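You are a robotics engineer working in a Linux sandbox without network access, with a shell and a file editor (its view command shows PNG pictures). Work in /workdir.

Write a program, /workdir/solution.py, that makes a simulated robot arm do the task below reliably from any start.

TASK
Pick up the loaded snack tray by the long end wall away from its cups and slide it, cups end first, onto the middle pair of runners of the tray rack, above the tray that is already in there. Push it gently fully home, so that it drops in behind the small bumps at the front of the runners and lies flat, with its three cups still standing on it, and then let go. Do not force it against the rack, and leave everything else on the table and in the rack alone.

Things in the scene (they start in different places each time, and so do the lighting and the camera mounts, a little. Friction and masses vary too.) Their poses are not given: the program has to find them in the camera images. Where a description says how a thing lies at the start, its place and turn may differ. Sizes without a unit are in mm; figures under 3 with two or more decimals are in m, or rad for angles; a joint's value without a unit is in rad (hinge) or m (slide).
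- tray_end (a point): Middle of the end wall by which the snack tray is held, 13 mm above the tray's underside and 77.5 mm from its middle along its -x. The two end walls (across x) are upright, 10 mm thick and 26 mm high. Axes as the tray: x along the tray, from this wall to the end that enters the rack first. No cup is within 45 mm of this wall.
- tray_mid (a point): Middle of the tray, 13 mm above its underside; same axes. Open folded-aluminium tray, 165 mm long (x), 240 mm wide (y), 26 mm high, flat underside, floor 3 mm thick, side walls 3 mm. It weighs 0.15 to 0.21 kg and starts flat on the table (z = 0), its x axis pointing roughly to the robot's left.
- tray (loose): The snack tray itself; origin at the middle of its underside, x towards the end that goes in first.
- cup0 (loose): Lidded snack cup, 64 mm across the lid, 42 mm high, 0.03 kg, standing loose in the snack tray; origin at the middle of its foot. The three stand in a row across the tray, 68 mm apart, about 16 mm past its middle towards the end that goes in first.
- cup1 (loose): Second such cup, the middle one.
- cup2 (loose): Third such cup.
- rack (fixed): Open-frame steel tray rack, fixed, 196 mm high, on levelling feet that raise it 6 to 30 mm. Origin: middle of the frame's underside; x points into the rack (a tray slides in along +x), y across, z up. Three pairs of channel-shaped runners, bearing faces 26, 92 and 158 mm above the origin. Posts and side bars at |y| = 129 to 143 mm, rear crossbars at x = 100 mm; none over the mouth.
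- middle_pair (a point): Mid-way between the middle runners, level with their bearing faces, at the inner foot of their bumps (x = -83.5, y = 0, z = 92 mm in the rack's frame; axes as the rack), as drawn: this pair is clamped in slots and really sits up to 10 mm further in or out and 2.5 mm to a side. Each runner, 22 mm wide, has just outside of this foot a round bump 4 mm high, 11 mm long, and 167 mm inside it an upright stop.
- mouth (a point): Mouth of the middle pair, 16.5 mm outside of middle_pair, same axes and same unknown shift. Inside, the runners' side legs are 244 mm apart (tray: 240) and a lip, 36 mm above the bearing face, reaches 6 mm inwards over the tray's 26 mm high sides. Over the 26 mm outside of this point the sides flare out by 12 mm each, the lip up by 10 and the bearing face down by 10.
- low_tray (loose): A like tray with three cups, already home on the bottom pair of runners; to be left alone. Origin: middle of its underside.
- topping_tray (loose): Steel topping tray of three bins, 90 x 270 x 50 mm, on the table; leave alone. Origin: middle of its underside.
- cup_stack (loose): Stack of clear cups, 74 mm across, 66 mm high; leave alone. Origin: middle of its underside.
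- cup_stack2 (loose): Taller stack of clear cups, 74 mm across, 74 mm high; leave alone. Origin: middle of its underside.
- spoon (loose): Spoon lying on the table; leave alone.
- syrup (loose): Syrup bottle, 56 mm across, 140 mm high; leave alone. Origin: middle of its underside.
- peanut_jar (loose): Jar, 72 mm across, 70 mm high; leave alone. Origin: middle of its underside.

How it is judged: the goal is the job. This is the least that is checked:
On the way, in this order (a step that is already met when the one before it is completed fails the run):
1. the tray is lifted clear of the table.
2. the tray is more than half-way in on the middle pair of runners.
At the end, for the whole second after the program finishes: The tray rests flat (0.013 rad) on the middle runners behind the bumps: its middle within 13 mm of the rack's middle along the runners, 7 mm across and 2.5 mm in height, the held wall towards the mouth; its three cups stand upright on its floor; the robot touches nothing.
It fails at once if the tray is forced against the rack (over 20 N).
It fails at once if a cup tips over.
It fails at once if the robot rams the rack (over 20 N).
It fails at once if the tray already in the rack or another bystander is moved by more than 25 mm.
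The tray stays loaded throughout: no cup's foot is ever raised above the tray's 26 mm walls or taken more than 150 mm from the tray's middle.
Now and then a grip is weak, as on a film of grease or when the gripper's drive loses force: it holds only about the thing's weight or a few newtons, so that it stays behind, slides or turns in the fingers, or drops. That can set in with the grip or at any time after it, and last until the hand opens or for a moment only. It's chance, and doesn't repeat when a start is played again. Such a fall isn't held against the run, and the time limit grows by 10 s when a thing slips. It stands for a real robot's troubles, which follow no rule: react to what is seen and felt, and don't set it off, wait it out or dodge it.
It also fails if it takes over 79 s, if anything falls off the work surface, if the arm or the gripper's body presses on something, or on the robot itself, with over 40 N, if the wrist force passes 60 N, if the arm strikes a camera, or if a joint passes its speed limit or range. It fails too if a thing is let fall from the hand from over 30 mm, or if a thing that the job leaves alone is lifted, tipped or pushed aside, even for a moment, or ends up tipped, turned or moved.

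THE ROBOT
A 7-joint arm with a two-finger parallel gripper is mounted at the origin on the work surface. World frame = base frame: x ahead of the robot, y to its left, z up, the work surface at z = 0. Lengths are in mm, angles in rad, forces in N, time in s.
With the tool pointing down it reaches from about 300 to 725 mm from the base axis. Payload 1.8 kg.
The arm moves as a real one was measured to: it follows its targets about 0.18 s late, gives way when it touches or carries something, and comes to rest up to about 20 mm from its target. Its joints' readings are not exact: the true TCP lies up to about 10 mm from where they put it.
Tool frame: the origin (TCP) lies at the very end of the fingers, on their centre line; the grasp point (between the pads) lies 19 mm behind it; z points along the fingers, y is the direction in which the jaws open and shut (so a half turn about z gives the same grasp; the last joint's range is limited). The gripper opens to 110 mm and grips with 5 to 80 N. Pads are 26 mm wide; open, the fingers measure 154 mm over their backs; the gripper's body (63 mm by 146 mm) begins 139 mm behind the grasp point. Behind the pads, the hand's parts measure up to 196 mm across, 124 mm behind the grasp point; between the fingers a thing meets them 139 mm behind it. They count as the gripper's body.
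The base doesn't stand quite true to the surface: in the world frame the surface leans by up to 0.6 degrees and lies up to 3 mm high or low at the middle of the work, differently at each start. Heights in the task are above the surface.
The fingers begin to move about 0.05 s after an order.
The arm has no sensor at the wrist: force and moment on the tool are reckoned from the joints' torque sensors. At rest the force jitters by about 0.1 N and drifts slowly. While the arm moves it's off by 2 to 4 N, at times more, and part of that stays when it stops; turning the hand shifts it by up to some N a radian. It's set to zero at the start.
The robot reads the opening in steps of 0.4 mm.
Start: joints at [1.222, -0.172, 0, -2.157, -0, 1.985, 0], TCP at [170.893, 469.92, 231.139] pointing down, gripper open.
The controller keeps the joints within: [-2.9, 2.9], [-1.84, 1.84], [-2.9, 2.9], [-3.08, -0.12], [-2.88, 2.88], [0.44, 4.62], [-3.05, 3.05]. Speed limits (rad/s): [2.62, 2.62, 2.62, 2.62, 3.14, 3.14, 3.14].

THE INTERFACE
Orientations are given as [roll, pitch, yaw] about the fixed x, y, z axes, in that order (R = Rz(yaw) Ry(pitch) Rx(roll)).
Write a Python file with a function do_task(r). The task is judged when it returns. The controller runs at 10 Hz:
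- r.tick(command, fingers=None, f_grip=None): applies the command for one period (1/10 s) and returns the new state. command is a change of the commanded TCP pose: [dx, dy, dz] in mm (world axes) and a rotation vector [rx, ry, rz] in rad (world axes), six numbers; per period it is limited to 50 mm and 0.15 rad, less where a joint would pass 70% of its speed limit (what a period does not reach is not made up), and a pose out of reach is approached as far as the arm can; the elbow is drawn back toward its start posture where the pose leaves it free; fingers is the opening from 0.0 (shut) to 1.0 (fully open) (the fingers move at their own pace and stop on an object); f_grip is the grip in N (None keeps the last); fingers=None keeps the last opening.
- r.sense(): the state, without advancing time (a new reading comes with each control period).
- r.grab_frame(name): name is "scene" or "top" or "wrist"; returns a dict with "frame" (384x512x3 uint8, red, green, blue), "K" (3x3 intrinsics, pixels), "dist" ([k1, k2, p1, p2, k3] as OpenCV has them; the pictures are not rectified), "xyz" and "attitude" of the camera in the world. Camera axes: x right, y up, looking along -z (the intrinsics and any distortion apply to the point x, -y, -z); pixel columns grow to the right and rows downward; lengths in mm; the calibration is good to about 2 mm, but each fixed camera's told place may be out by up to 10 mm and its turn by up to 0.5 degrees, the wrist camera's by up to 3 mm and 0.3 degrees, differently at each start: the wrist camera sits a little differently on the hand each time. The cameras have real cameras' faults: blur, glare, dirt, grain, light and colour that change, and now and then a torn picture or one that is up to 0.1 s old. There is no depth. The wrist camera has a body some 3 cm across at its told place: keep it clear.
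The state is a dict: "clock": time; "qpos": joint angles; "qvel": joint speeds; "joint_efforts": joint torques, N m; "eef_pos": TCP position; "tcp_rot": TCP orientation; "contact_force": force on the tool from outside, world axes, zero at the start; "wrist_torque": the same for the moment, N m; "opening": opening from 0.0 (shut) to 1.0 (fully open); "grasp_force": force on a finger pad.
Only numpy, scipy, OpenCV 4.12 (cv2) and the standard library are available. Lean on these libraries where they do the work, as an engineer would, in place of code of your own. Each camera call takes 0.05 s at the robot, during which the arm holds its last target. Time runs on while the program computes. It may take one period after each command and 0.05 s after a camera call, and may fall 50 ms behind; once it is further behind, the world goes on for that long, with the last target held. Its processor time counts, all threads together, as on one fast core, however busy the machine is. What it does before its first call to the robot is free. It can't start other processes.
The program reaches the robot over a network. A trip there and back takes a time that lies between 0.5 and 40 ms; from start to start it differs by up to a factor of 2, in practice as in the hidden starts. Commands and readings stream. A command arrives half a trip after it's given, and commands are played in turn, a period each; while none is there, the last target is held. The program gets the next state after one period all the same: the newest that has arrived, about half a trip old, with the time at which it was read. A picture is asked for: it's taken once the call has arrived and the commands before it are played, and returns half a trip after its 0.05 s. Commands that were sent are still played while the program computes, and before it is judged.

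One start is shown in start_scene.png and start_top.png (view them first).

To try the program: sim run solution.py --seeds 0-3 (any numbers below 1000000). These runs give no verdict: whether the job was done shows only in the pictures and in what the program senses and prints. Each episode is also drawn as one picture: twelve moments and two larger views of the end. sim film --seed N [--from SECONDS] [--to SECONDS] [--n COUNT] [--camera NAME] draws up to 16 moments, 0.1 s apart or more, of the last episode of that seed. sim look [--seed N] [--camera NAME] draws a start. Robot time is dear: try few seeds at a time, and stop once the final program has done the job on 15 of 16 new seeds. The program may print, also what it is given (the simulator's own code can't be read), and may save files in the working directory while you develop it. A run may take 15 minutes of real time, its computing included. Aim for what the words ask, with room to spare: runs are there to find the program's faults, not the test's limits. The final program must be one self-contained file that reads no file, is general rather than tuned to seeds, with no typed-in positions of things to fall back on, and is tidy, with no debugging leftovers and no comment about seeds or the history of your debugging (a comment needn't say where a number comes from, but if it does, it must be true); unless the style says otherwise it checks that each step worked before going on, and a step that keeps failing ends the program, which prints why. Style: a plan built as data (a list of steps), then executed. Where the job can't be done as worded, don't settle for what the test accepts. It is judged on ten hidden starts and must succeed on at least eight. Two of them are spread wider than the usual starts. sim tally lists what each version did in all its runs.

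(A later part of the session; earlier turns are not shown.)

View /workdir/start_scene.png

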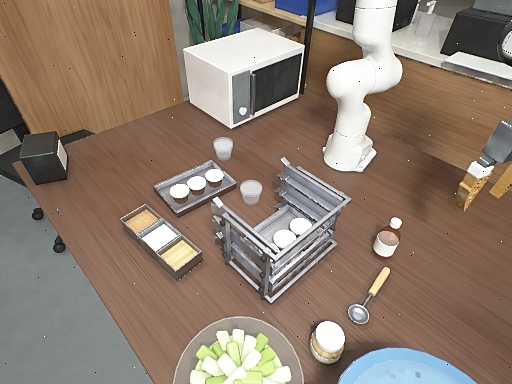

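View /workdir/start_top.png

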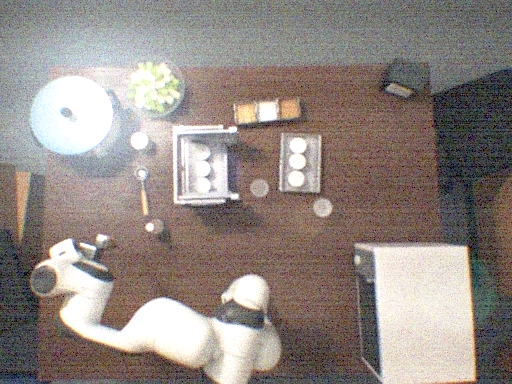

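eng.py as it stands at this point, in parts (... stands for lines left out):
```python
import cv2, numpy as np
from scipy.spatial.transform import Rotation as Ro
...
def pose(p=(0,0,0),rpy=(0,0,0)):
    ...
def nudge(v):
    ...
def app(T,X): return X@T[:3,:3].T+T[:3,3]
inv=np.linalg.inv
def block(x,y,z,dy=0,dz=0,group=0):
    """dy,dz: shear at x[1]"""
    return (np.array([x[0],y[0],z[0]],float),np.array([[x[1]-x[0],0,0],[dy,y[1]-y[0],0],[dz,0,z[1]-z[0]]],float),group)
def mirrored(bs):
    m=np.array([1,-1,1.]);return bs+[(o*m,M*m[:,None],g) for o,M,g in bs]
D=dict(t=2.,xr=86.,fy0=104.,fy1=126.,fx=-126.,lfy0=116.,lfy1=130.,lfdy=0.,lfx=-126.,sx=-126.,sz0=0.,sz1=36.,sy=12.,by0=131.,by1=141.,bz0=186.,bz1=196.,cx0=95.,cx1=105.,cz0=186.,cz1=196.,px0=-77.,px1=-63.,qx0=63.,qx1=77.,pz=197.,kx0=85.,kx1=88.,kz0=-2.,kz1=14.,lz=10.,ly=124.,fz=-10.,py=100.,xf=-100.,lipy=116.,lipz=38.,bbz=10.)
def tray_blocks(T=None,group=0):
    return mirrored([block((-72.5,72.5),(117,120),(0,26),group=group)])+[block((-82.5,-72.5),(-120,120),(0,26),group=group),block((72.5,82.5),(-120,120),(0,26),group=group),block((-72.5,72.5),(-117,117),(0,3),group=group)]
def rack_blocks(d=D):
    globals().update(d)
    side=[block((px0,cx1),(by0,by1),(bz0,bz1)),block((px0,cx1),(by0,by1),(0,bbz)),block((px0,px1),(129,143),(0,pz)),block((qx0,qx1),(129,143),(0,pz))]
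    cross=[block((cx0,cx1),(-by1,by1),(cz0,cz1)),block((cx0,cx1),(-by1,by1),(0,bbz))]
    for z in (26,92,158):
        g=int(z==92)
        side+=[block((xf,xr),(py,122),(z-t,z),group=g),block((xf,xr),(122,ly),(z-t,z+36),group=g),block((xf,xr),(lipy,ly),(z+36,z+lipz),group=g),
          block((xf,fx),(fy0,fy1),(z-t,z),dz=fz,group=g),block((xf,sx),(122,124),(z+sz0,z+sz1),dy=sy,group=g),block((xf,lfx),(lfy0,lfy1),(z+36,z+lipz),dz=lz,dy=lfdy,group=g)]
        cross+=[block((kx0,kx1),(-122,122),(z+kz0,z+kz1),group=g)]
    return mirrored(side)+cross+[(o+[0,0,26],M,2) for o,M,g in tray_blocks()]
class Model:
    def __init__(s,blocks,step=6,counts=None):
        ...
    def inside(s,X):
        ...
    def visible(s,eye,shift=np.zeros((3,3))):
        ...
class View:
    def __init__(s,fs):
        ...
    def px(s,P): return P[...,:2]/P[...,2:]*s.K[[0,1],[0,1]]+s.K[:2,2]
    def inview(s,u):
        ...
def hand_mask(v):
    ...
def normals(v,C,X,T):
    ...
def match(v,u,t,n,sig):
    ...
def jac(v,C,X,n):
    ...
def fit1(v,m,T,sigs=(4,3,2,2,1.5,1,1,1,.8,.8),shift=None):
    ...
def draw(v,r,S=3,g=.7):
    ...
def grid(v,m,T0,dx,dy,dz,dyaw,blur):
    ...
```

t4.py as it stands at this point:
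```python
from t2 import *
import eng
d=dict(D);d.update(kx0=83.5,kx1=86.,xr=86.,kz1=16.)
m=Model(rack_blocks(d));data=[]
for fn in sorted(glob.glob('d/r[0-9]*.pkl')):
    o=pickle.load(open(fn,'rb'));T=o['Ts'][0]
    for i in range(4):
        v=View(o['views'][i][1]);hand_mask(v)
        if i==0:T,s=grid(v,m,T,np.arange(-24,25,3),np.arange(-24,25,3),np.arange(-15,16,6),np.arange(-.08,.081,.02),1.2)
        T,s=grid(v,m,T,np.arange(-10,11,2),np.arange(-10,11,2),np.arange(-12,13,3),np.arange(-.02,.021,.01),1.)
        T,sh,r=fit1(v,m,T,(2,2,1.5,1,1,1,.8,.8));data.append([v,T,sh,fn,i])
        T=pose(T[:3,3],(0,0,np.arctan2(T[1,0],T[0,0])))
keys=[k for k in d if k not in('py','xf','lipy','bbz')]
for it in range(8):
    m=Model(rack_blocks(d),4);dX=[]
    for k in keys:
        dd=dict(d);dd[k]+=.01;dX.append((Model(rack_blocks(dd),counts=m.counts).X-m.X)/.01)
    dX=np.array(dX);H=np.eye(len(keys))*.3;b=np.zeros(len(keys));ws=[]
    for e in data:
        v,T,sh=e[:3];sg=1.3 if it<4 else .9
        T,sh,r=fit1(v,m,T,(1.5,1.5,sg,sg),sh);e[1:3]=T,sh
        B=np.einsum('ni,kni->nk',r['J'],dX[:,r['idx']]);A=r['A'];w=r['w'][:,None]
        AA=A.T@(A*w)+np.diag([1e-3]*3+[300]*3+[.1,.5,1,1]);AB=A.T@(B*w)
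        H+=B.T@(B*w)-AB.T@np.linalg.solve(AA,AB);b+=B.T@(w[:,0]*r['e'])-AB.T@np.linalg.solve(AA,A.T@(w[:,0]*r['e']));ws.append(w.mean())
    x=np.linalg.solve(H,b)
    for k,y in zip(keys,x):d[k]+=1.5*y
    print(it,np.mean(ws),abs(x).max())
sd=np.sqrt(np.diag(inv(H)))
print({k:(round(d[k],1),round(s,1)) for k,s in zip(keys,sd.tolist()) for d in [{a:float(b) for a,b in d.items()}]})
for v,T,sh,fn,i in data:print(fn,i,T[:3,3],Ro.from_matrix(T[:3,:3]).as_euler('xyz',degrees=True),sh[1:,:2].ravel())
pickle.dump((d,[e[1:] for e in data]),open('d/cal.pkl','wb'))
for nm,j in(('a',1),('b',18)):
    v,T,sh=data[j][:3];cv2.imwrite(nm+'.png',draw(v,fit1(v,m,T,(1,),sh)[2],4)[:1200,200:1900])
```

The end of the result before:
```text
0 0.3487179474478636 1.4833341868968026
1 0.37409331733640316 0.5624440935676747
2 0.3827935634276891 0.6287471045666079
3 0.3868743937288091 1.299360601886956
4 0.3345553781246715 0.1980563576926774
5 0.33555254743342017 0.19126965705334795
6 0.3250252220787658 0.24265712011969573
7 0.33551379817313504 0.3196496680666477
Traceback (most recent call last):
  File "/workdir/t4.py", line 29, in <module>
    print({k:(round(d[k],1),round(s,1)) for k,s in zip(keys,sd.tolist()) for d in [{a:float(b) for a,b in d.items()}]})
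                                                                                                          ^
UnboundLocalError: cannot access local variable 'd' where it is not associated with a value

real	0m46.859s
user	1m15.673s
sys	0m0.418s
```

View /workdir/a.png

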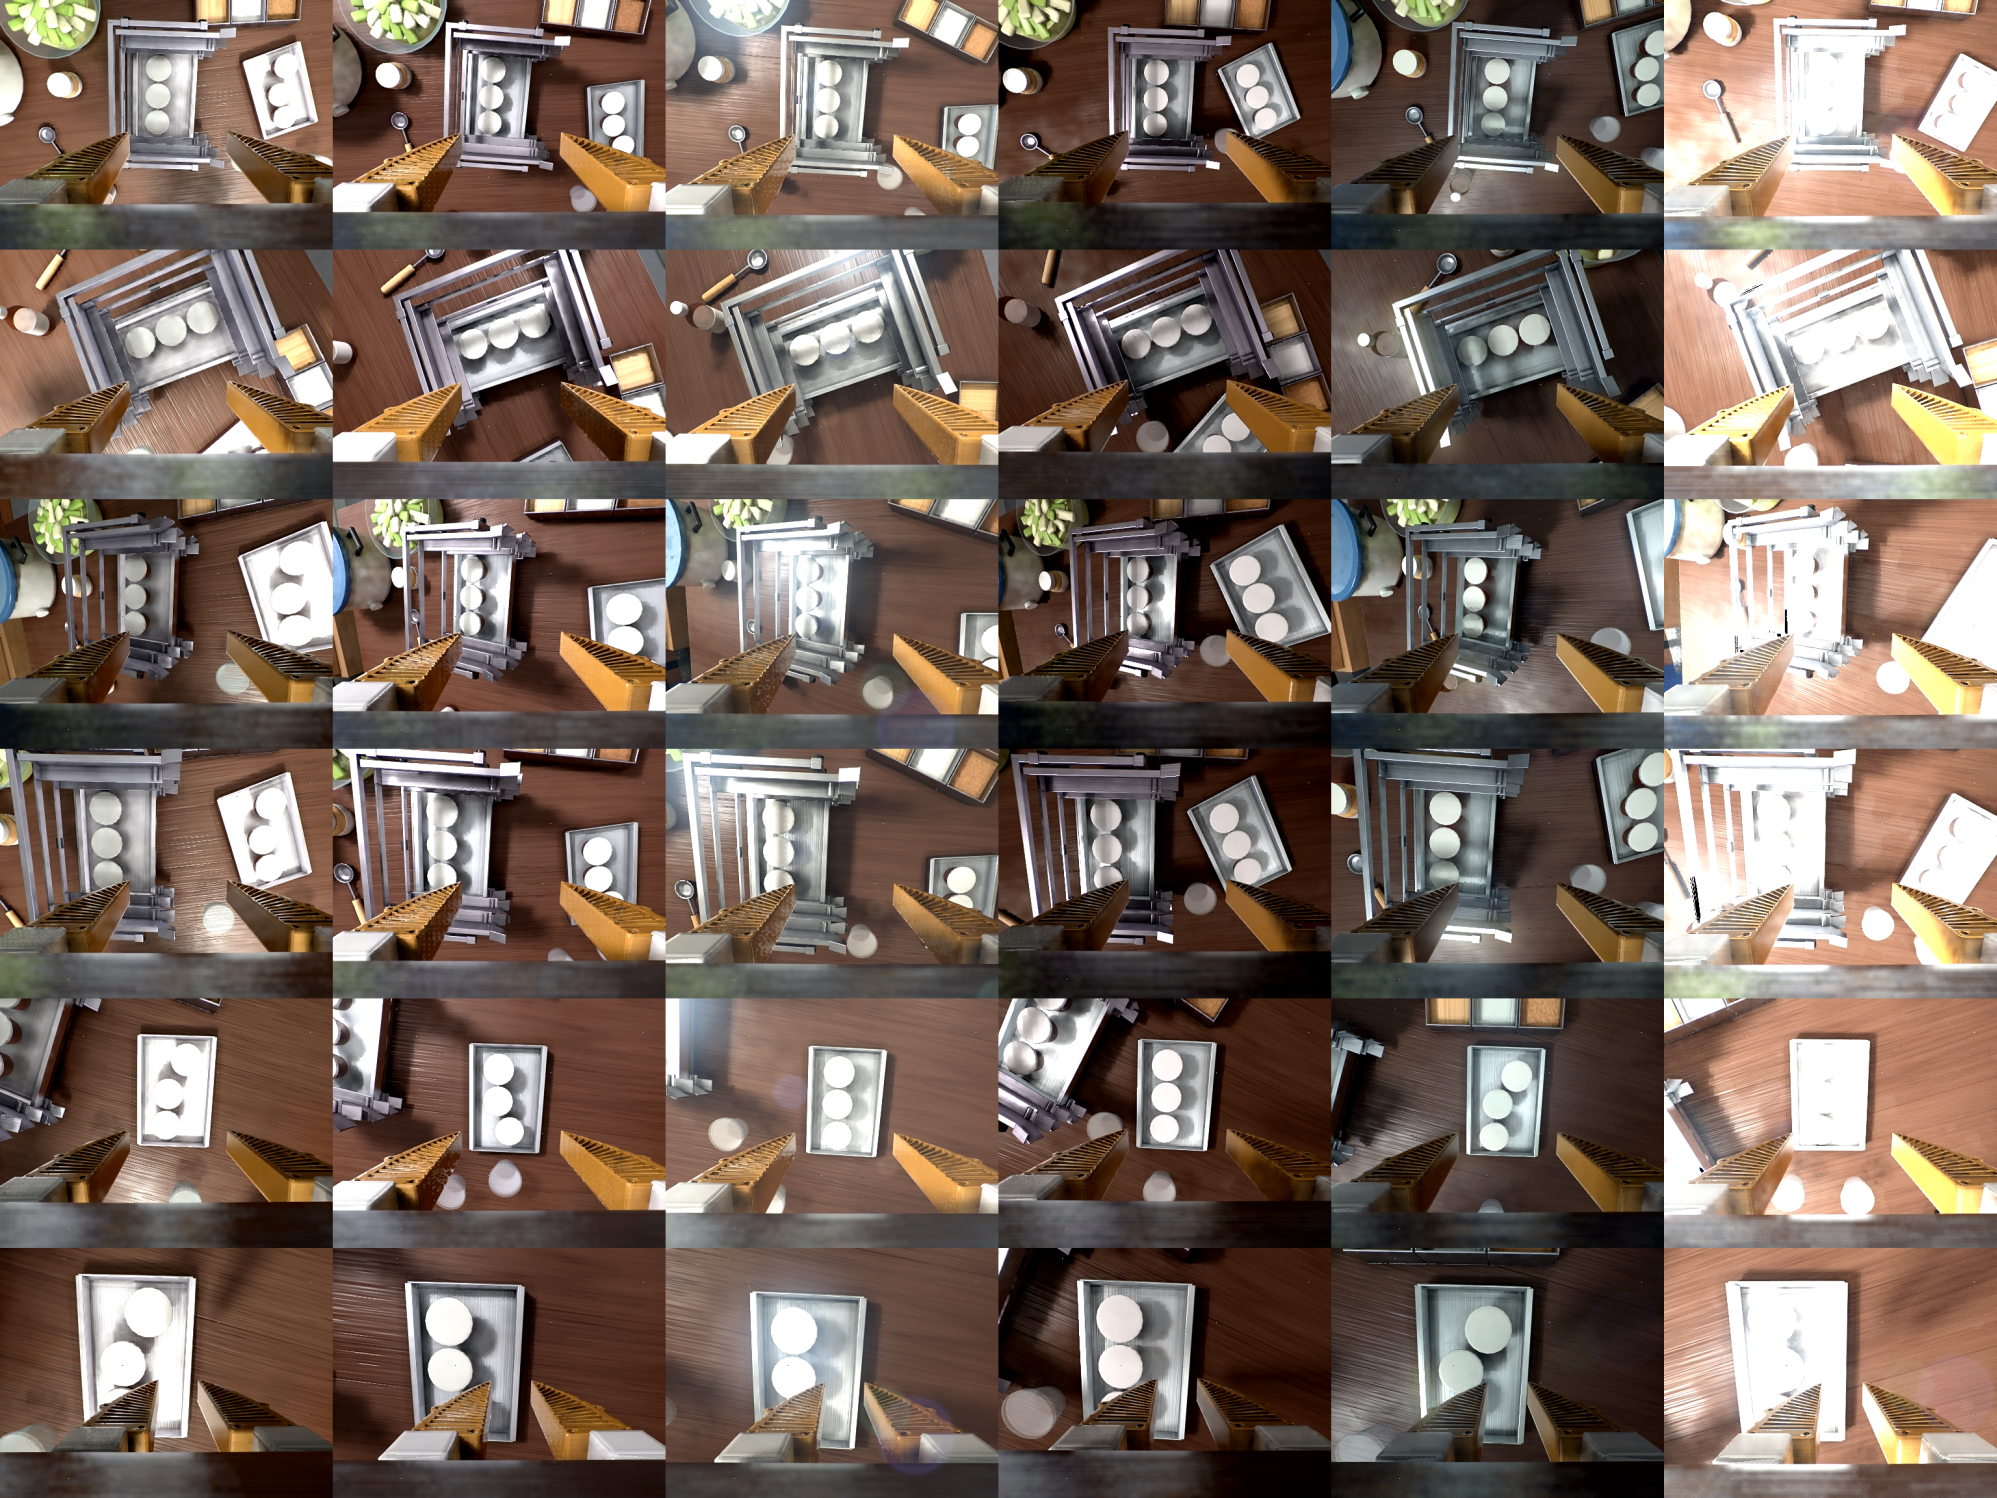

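```bash
cd /workdir; export OMP_NUM_THREADS=1 OPENBLAS_NUM_THREADS=1; sed -i 's/^print({k:.*/print(" ".join(f"{k}={d[k]:.1f}({s:.1f})" for k,s in zip(keys,sd)))/' t4.py; python3 t4.py
```

View /workdir/a.png

```text
0 0.3487179474478636 1.4833341868968029
1 0.37409331733640316 0.5624440935676961
2 0.38279356342768905 0.628747104566824
3 0.3868743937288092 1.2993606018887336
4 0.3345553781246715 0.19805635769264368
5 0.33555254743342017 0.19126965705320242
6 0.32502522207876583 0.2426571201205722
7 0.3355137981731349 0.31964966806669526
t=2.4(0.2) xr=89.7(0.2) fy0=106.2(0.1) fy1=127.4(0.3) fx=-126.2(0.2) lfy0=115.8(0.1) lfy1=131.9(0.2) lfdy=0.1(0.3) lfx=-126.1(0.2) sx=-127.0(0.3) sz0=-1.0(0.5) sz1=35.1(0.8) sy=12.6(0.3) by0=131.7(0.1) by1=141.5(0.1) bz0=182.6(0.4) bz1=193.3(0.3) cx0=94.7(0.2) cx1=104.6(0.2) cz0=183.7(0.2) cz1=194.1(0.2) px0=-77.0(0.2) px1=-64.4(0.4) qx0=62.5(0.8) qx1=78.7(0.8) pz=195.5(0.2) kx0=82.3(0.2) kx1=85.6(0.2) kz0=1.6(0.3) kz1=15.2(0.3) lz=10.5(0.4) ly=125.0(0.1) fz=-8.4(0.5) lipz=36.8(0.3)
d/r267440.pkl 0 [601.77  98.43  25.25] [-0.53  0.3  79.56] [-0.09  0.52  0.27  0.  ]
d/r267440.pkl 1 [599.93  98.24  22.89] [-0.33  0.94 79.7 ] [ 0.91 -0.35 -0.46 -0.  ]
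d/r267440.pkl 2 [597.41  94.26  19.83] [ 0.25  1.19 79.66] [-4.23  0.48  0.16  0.  ]
d/r267440.pkl 3 [602.23  96.93  23.91] [-0.51  0.59 79.74] [-1.15 -0.38 -0.66  0.  ]
d/r267491.pkl 0 [607.39 113.18  12.94] [-1.71  0.55 81.11] [ 2.21 -1.05  0.96 -0.  ]
d/r267491.pkl 1 [605.4  112.75  10.86] [-1.34  0.71 81.26] [-3.07 -0.51 -0.06 -0.  ]
d/r267491.pkl 2 [602.23 110.48   7.22] [-0.48  0.66 81.32] [ 1.   -1.95 -0.46 -0.  ]
d/r267491.pkl 3 [608.16 113.41  11.82] [-1.5   0.27 81.27] [-0.87 -0.9  -0.18  0.  ]
d/r268153.pkl 0 [591.18  98.04  24.43] [-1.16  0.08 89.92] [ 1.62 -1.23 -0.5  -0.  ]
d/r268153.pkl 1 [591.74  96.52  21.69] [-0.95  0.55 90.06] [-3.12 -0.64 -0.08  0.  ]
d/r268153.pkl 2 [586.08  94.8   17.88] [ 0.11  0.69 90.17] [-5.67 -1.01 -0.61  0.  ]
d/r268153.pkl 3 [591.79  97.07  22.63] [-0.99  0.47 90.15] [-3.95 -1.08 -0.26 -0.  ]
d/r268396.pkl 0 [569.7   42.37   9.77] [-1.    0.93 79.38] [ 2.12  1.63  1.92 -0.  ]
d/r268396.pkl 1 [567.72  47.57   8.01] [-0.72  0.42 79.63] [-1.54 -0.28 -0.12 -0.  ]
d/r268396.pkl 2 [563.46  41.89   3.83] [ 0.29  0.61 79.64] [-0.04 -1.08 -0.16 -0.  ]
d/r268396.pkl 3 [569.91  44.     8.13] [-0.79  0.23 79.69] [-3.32  1.73 -0.09  0.  ]
d/r269431.pkl 0 [555.53 172.73  18.1 ] [-0.61  0.08 80.89] [ 0.54 -0.64  0.26  0.  ]
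d/r269431.pkl 1 [551.97 168.47  15.95] [-0.12  0.71 81.08] [1.98 2.32 0.23 0.  ]
d/r269431.pkl 2 [550.6  166.93  13.65] [ 0.45  0.95 81.12] [-0.93 -0.39 -0.45  0.  ]
d/r269431.pkl 3 [555.7  170.42  17.1 ] [-0.41  0.43 81.15] [ 1.15 -0.12  0.36 -0.  ]
d/r278800.pkl 0 [548.96  93.91  34.31] [-1.04 -0.09 95.75] [-4.03 -0.42 -0.43 -0.  ]
d/r278800.pkl 1 [547.48  90.91  31.2 ] [-0.39  0.58 95.95] [ 3.79 -0.17 -0.51 -0.  ]
d/r278800.pkl 2 [542.78  88.84  28.31] [ 0.43  0.46 95.95] [ 2.35  0.   -0.47 -0.  ]
d/r278800.pkl 3 [548.73  92.57  32.89] [-0.76  0.12 95.95] [ 3.24 -0.46 -0.19 -0.  ]
```

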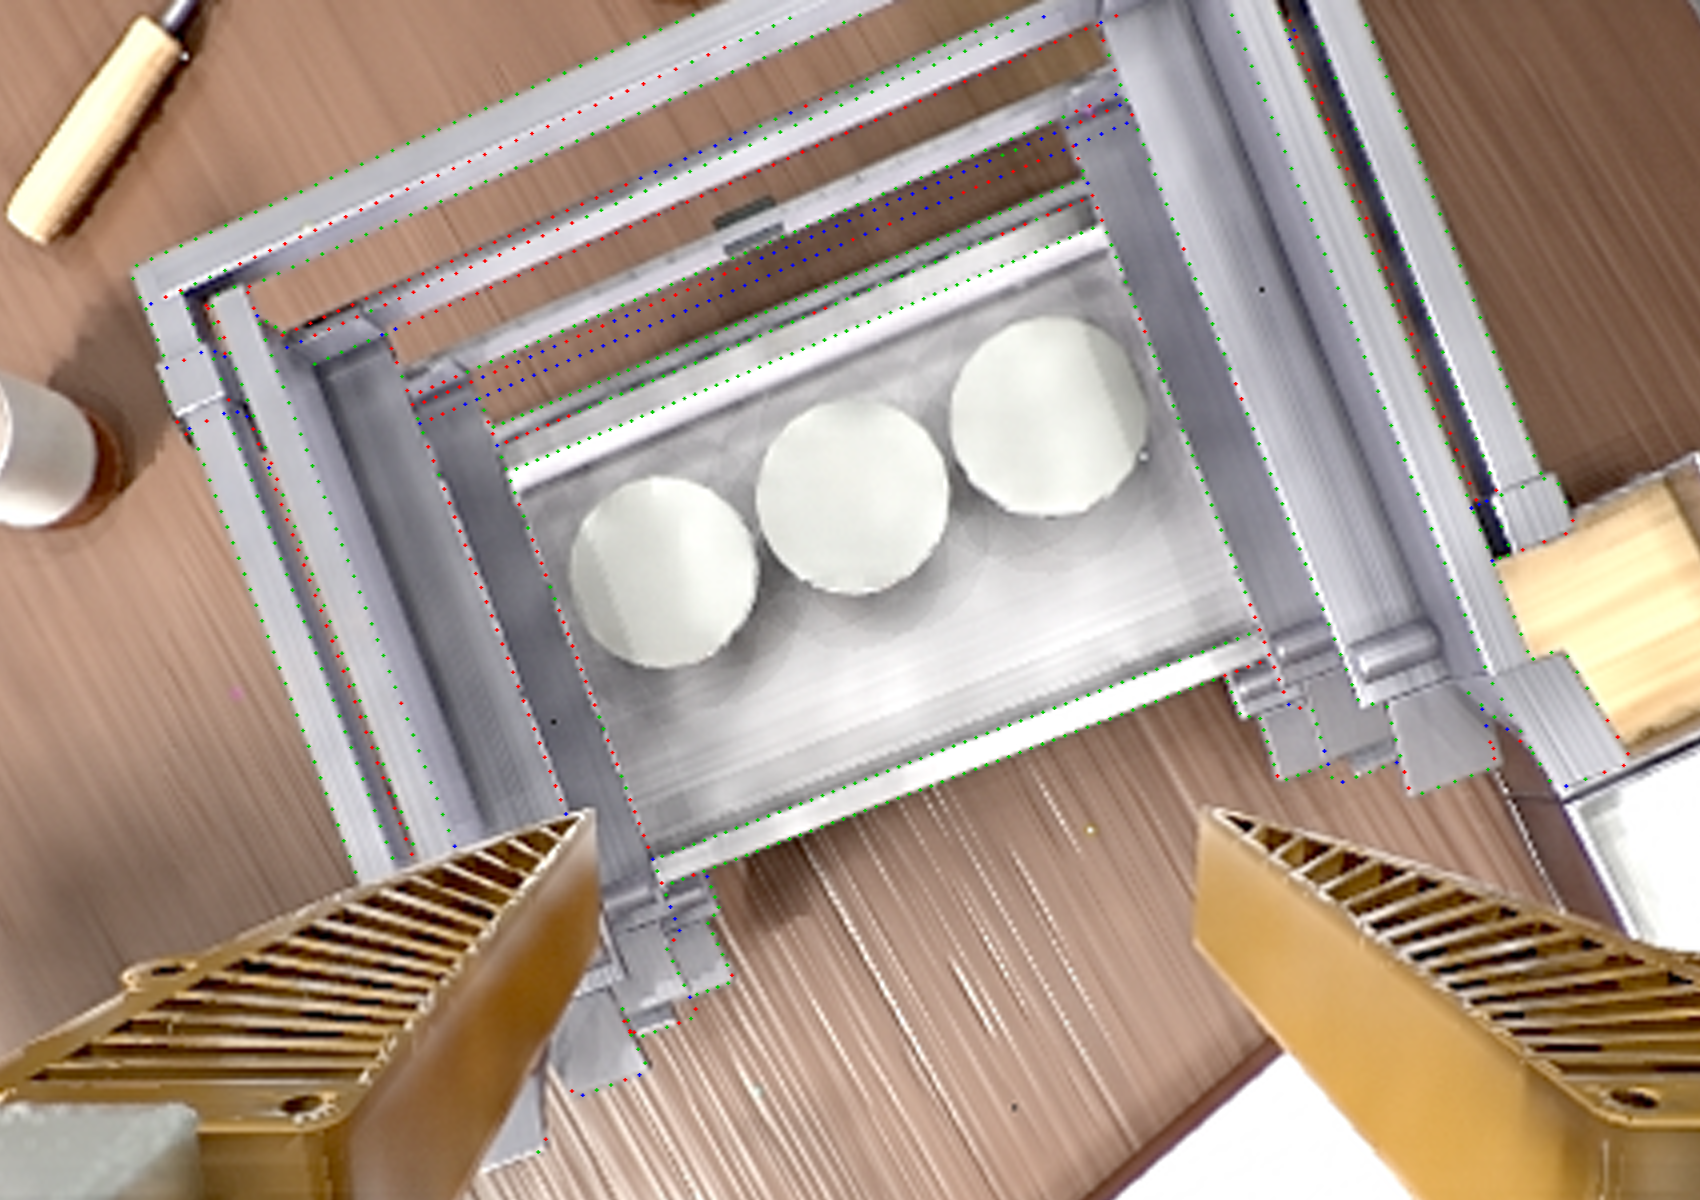

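```bash
cd /workdir; export OMP_NUM_THREADS=1 OPENBLAS_NUM_THREADS=1
python3 - <<'E'
s=open('eng.py').read()
s=s.replace("cross+=[block((kx0,kx1),(-122,122),(z+kz0,z+kz1),group=g)]","cross+=[block((cx0,cx1),(-by1,by1),(z+kz0,z+kz1))];side+=[block((83.5,xr),(py,122),(z,z+stz),group=g),block((px0,cx1),(by0,by1),(z+kz0,z+kz1))][:SB]")
s=s.replace("def tray_blocks","D.update(t=2.4,xr=89.,fy0=106,fy1=127,lfy1=132,by0=131.5,by1=141.5,bz0=184,bz1=194,cz0=184,cz1=194,pz=196,kz0=-12,kz1=-2,stz=14,ly=125,py=101);SB=1\ndef tray_blocks",1)
open('eng.py','w').write(s)
s=open('t4.py').read()
s=s.replace("d.update(kx0=83.5,kx1=86.,xr=86.,kz1=16.)","").replace("('py','xf','lipy','bbz')","('xf','lipy','kx0','kx1')").replace("('a',1),('b',18)","('a',1),('b',10)").replace("d[k]+=1.5*y","d[k]+=1.2*y")
open('t4.py','w').write(s)
E
python3 t4.py
```

View /workdir/a.png

View /workdir/b.png

```text
0 0.32361924093868605 1.9829694207756925
1 0.3343131957524816 1.2720869854679808
2 0.33894253106025185 0.9353378471944158
3 0.34501804208973114 0.37200888507782304
4 0.28942062840763 0.4838384754905947
5 0.29583647316030637 0.18132882191384983
6 0.29823775634089733 0.13752801097506104
7 0.300330897513137 0.11177386728857512
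t=0.6(0.5) xr=88.9(0.2) fy0=105.8(0.1) fy1=128.7(0.2) fx=-126.3(0.2) lfy0=115.8(0.2) lfy1=131.6(0.2) lfdy=-0.1(0.3) lfx=-126.2(0.2) sx=-126.8(0.3) sz0=-0.4(0.6) sz1=35.2(0.9) sy=12.3(0.3) by0=131.5(0.1) by1=141.3(0.1) bz0=181.7(0.4) bz1=193.9(0.3) cx0=93.5(0.2) cx1=103.1(0.2) cz0=185.4(0.3) cz1=195.9(0.3) px0=-77.2(0.2) px1=-63.7(0.3) qx0=65.4(0.4) qx1=78.8(0.5) pz=195.7(0.2) kz0=-10.1(0.3) kz1=0.6(0.3) lz=10.8(0.5) ly=124.7(0.1) fz=-9.2(0.5) py=99.6(0.1) lipz=37.7(0.3) bbz=15.6(1.8) stz=10.9(0.3)
d/r267440.pkl 0 [602.12  97.24  25.34] [-0.71  1.03 79.45] [ 0.94 -0.78  0.82  0.  ]
d/r267440.pkl 1 [599.45  97.98  22.84] [-0.15  1.04 79.66] [ 0.84 -0.67 -0.18 -0.  ]
d/r267440.pkl 2 [596.97  94.43  19.87] [ 0.44  1.19 79.67] [-0.44  0.16  0.02 -0.  ]
d/r267440.pkl 3 [602.38  96.64  23.97] [-0.56  0.7  79.72] [-0.02 -0.34 -0.53  0.  ]
d/r267491.pkl 0 [608.3  111.17  13.31] [-2.11  1.5  80.94] [ 0.62 -0.53  1.99 -0.  ]
d/r267491.pkl 1 [605.1  113.38  10.76] [-1.17  0.57 81.25] [ 0.24 -0.74 -0.5   0.  ]
d/r267491.pkl 2 [602.3  109.77   7.07] [-0.51  0.81 81.32] [-1.7   0.86  0.18  0.  ]
d/r267491.pkl 3 [607.58 116.24  12.44] [-1.19 -1.08 81.57] [ 0.64 -1.18 -2.35 -0.  ]
d/r268153.pkl 0 [591.65  96.36  24.57] [-1.3   0.9  89.82] [-0.17 -0.94  0.52 -0.  ]
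d/r268153.pkl 1 [591.02  96.31  21.66] [-0.67  0.66 90.04] [ 0.8  -1.09  0.02  0.  ]
d/r268153.pkl 2 [586.25  94.06  17.74] [ 0.08  0.86 90.14] [-4.26 -0.59  0.01  0.  ]
d/r268153.pkl 3 [591.68  97.91  22.59] [-0.93  0.22 90.2 ] [-0.02 -1.34 -0.85  0.  ]
d/r268396.pkl 0 [570.15  44.91  10.08] [-0.98  0.39 79.41] [ 2.23  1.56 -0.09  0.  ]
d/r268396.pkl 1 [567.36  47.96   7.85] [-0.52  0.37 79.67] [ 0.84  2.15 -0.37  0.  ]
d/r268396.pkl 2 [563.53  41.17   3.75] [ 0.24  0.77 79.62] [-2.63 -1.09  0.41  0.  ]
d/r268396.pkl 3 [568.96  47.1    8.46] [-0.26 -1.06 80.02] [ 0.01  0.95 -1.74 -0.  ]
d/r269431.pkl 0 [555.43 171.43  18.02] [-0.62  0.78 80.86] [ 0.88 -0.67 -0.15 -0.  ]
d/r269431.pkl 1 [552.07 167.99  15.95] [-0.2   1.02 81.04] [ 0.56 -0.2   0.44 -0.  ]
d/r269431.pkl 2 [550.67 165.39  13.55] [ 0.37  1.32 81.07] [ 0.16 -0.33  0.71  0.  ]
d/r269431.pkl 3 [555.71 170.89  17.22] [-0.38  0.29 81.2 ] [ 0.04 -0.18 -0.02 -0.  ]
d/r278800.pkl 0 [549.08  94.11  34.75] [-1.1   0.06 95.74] [ 2.38 -0.35 -0.6  -0.  ]
d/r278800.pkl 1 [544.61  98.66  30.85] [ 0.55 -1.11 96.28] [ 1.95 -0.89 -0.06 -0.  ]
d/r278800.pkl 2 [543.05  88.27  28.11] [ 0.37  0.52 95.97] [ 2.76 -0.02  0.09  0.  ]
d/r278800.pkl 3 [546.89  95.36  33.48] [-0.2  -1.12 96.08] [ 0.75 -1.1  -2.36 -0.  ]
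```

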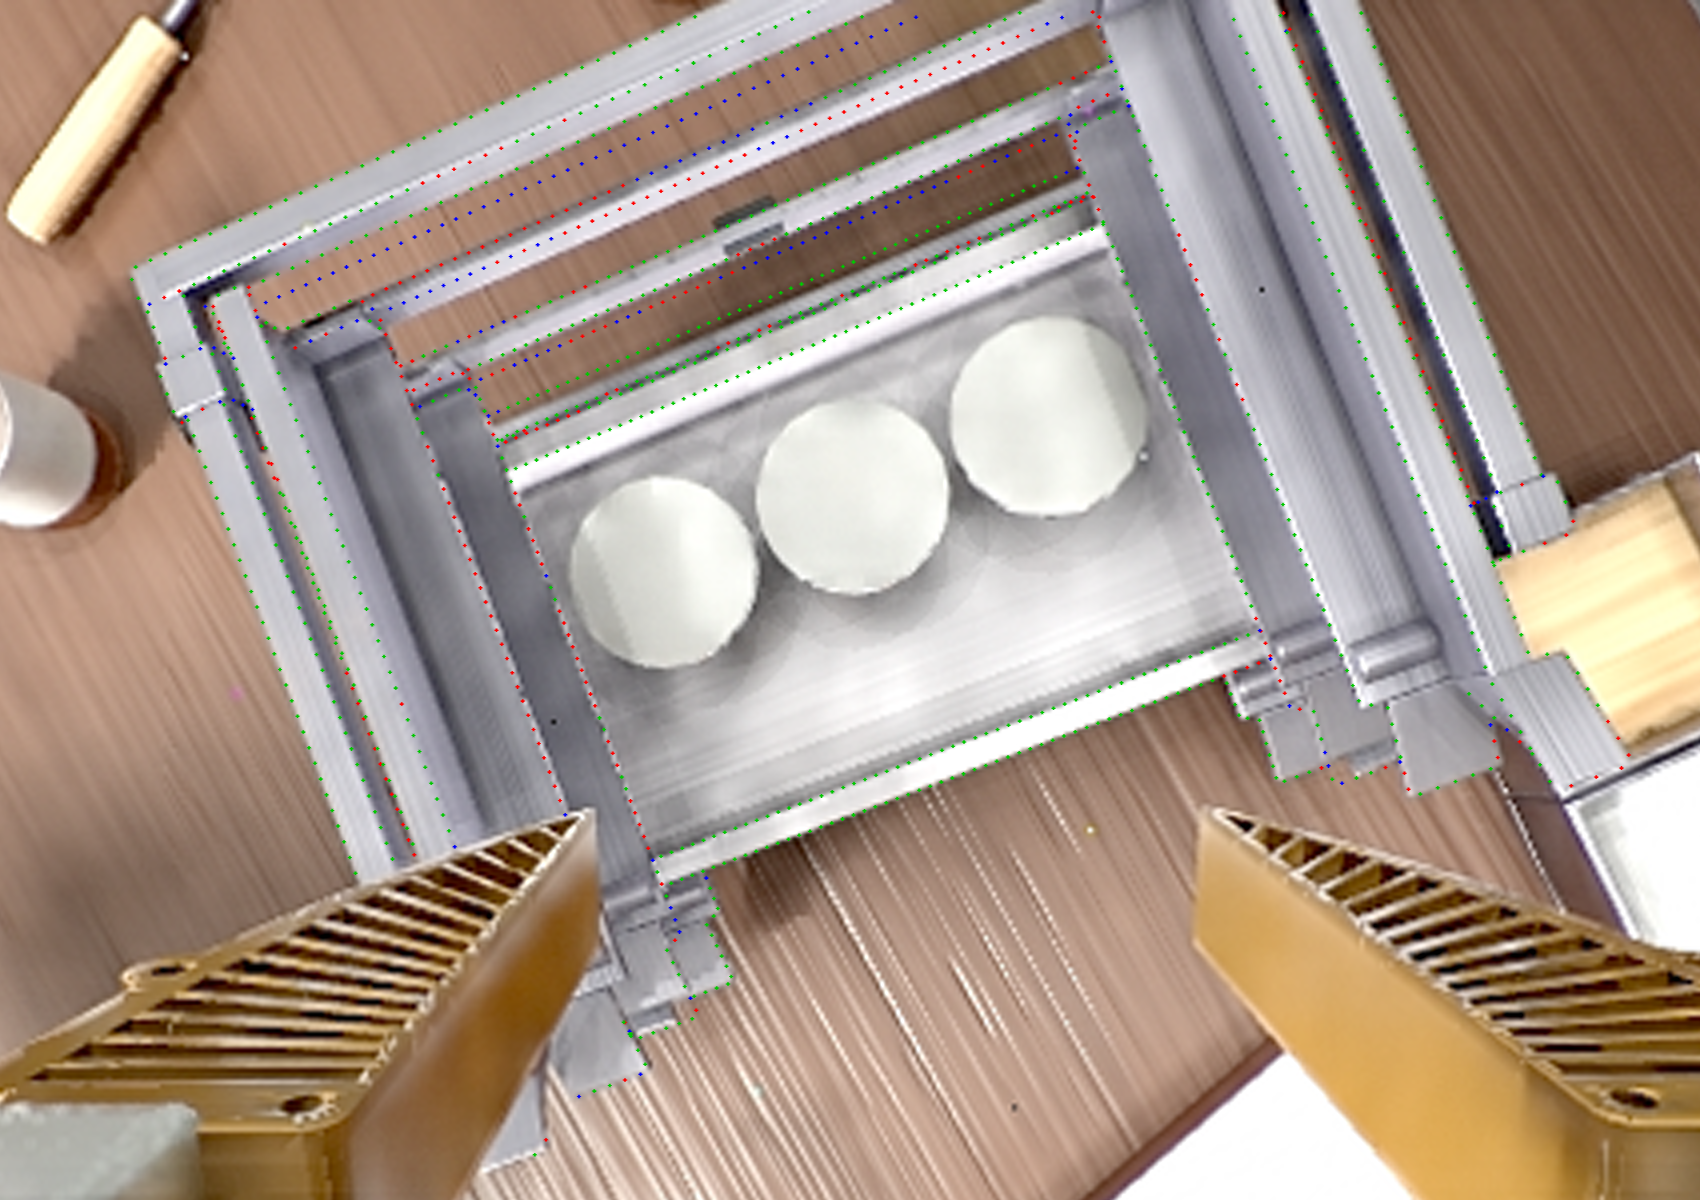

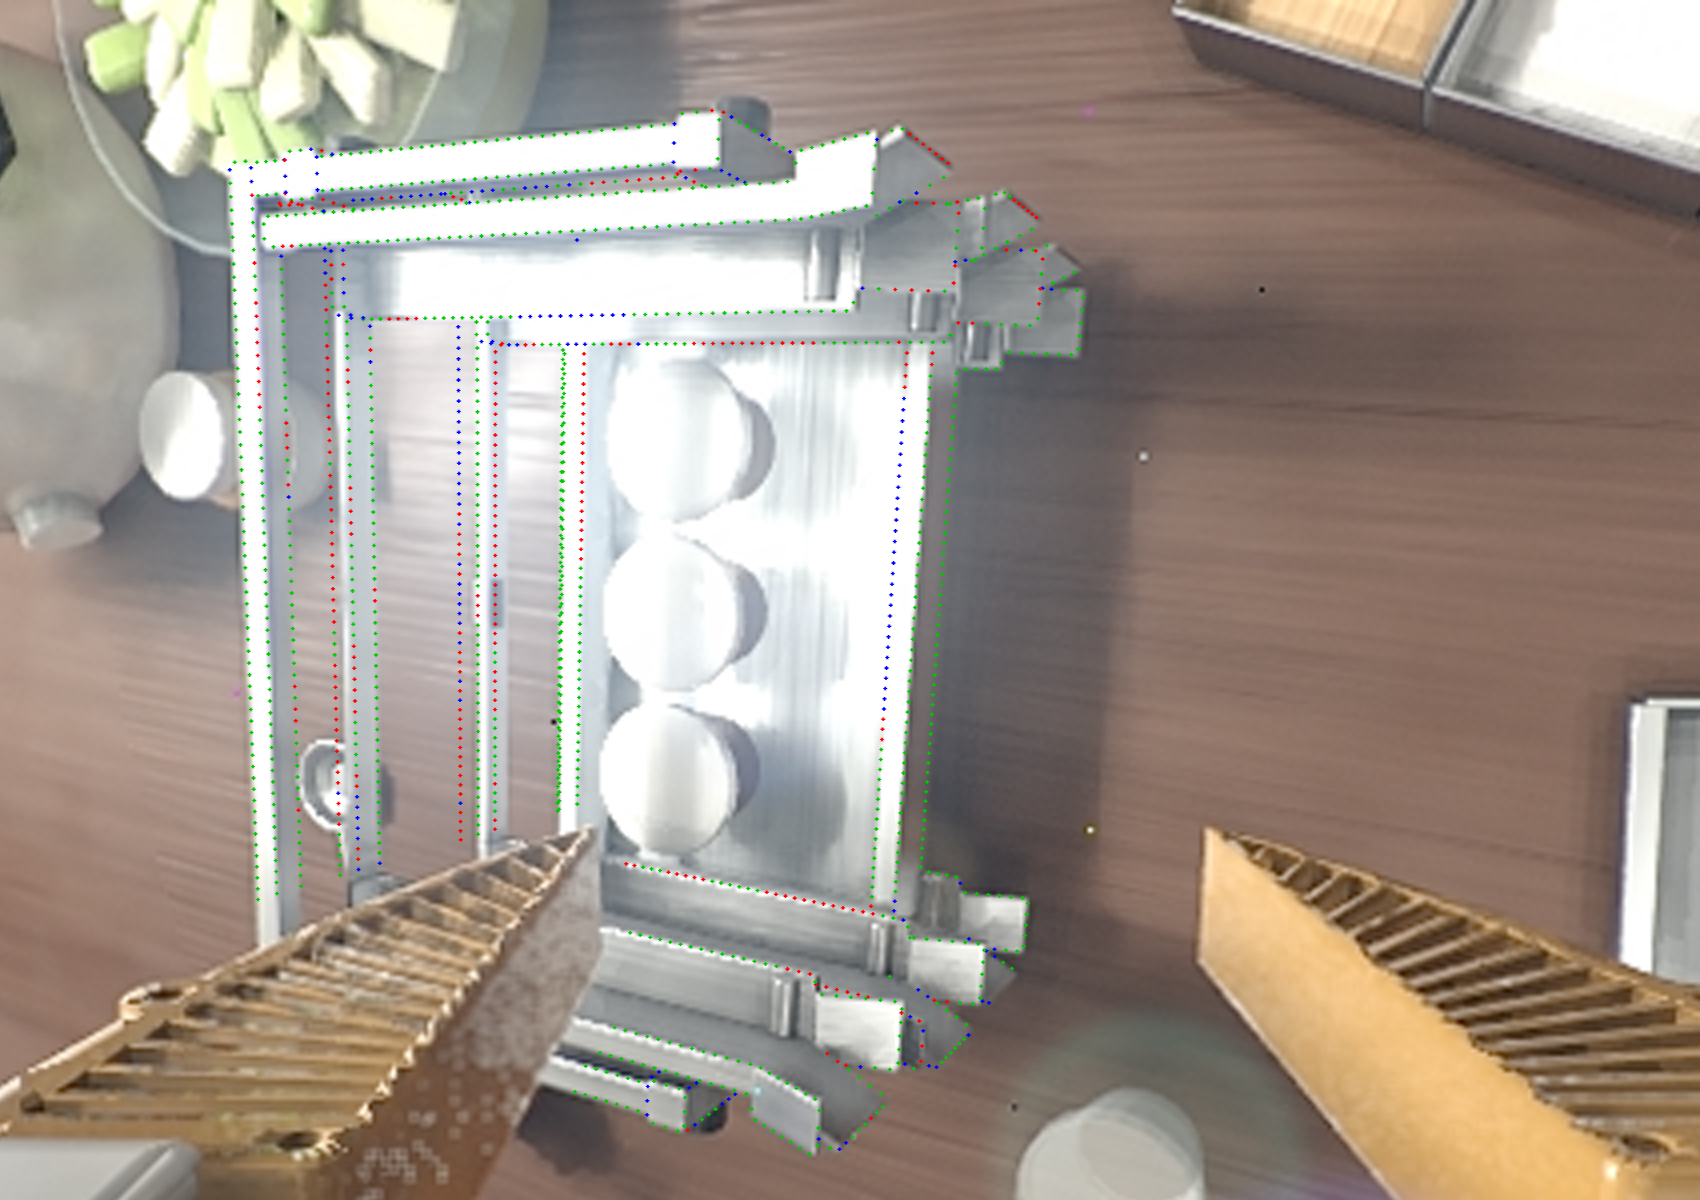

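```bash
cd /workdir; cat > t5.py <<'E'
from eng import *
import pickle,glob
d,data=pickle.load(open('d/cal.pkl','rb'))
rows=[]
for T,sh,fn,i in data:
    if i not in(1,2,3):continue
    o=pickle.load(open(fn,'rb'));v=View(o['views'][i][1])
    xs,ys=np.meshgrid(np.arange(-135,135,.5),np.arange(-135,135,.5))
    u=v.px(app(inv(v.T)@T,np.stack([xs,ys,xs*0+92],-1))).astype('f4')
    im=cv2.remap((255*(v.im/255)**.7).astype('u1'),u,None,cv2.INTER_CUBIC)
    for x in(-126,-100,-83.5,83.5,100):
        for y in range(0,540,30):im[y:y+4,int((x+135)*2)]=(255,0,0)
    rows.append(im)
cv2.imwrite('a.png',np.vstack([np.hstack(rows[i:i+3]) for i in (0,3,9)])[...,::-1])
E
python3 t5.py
```

View /workdir/a.png

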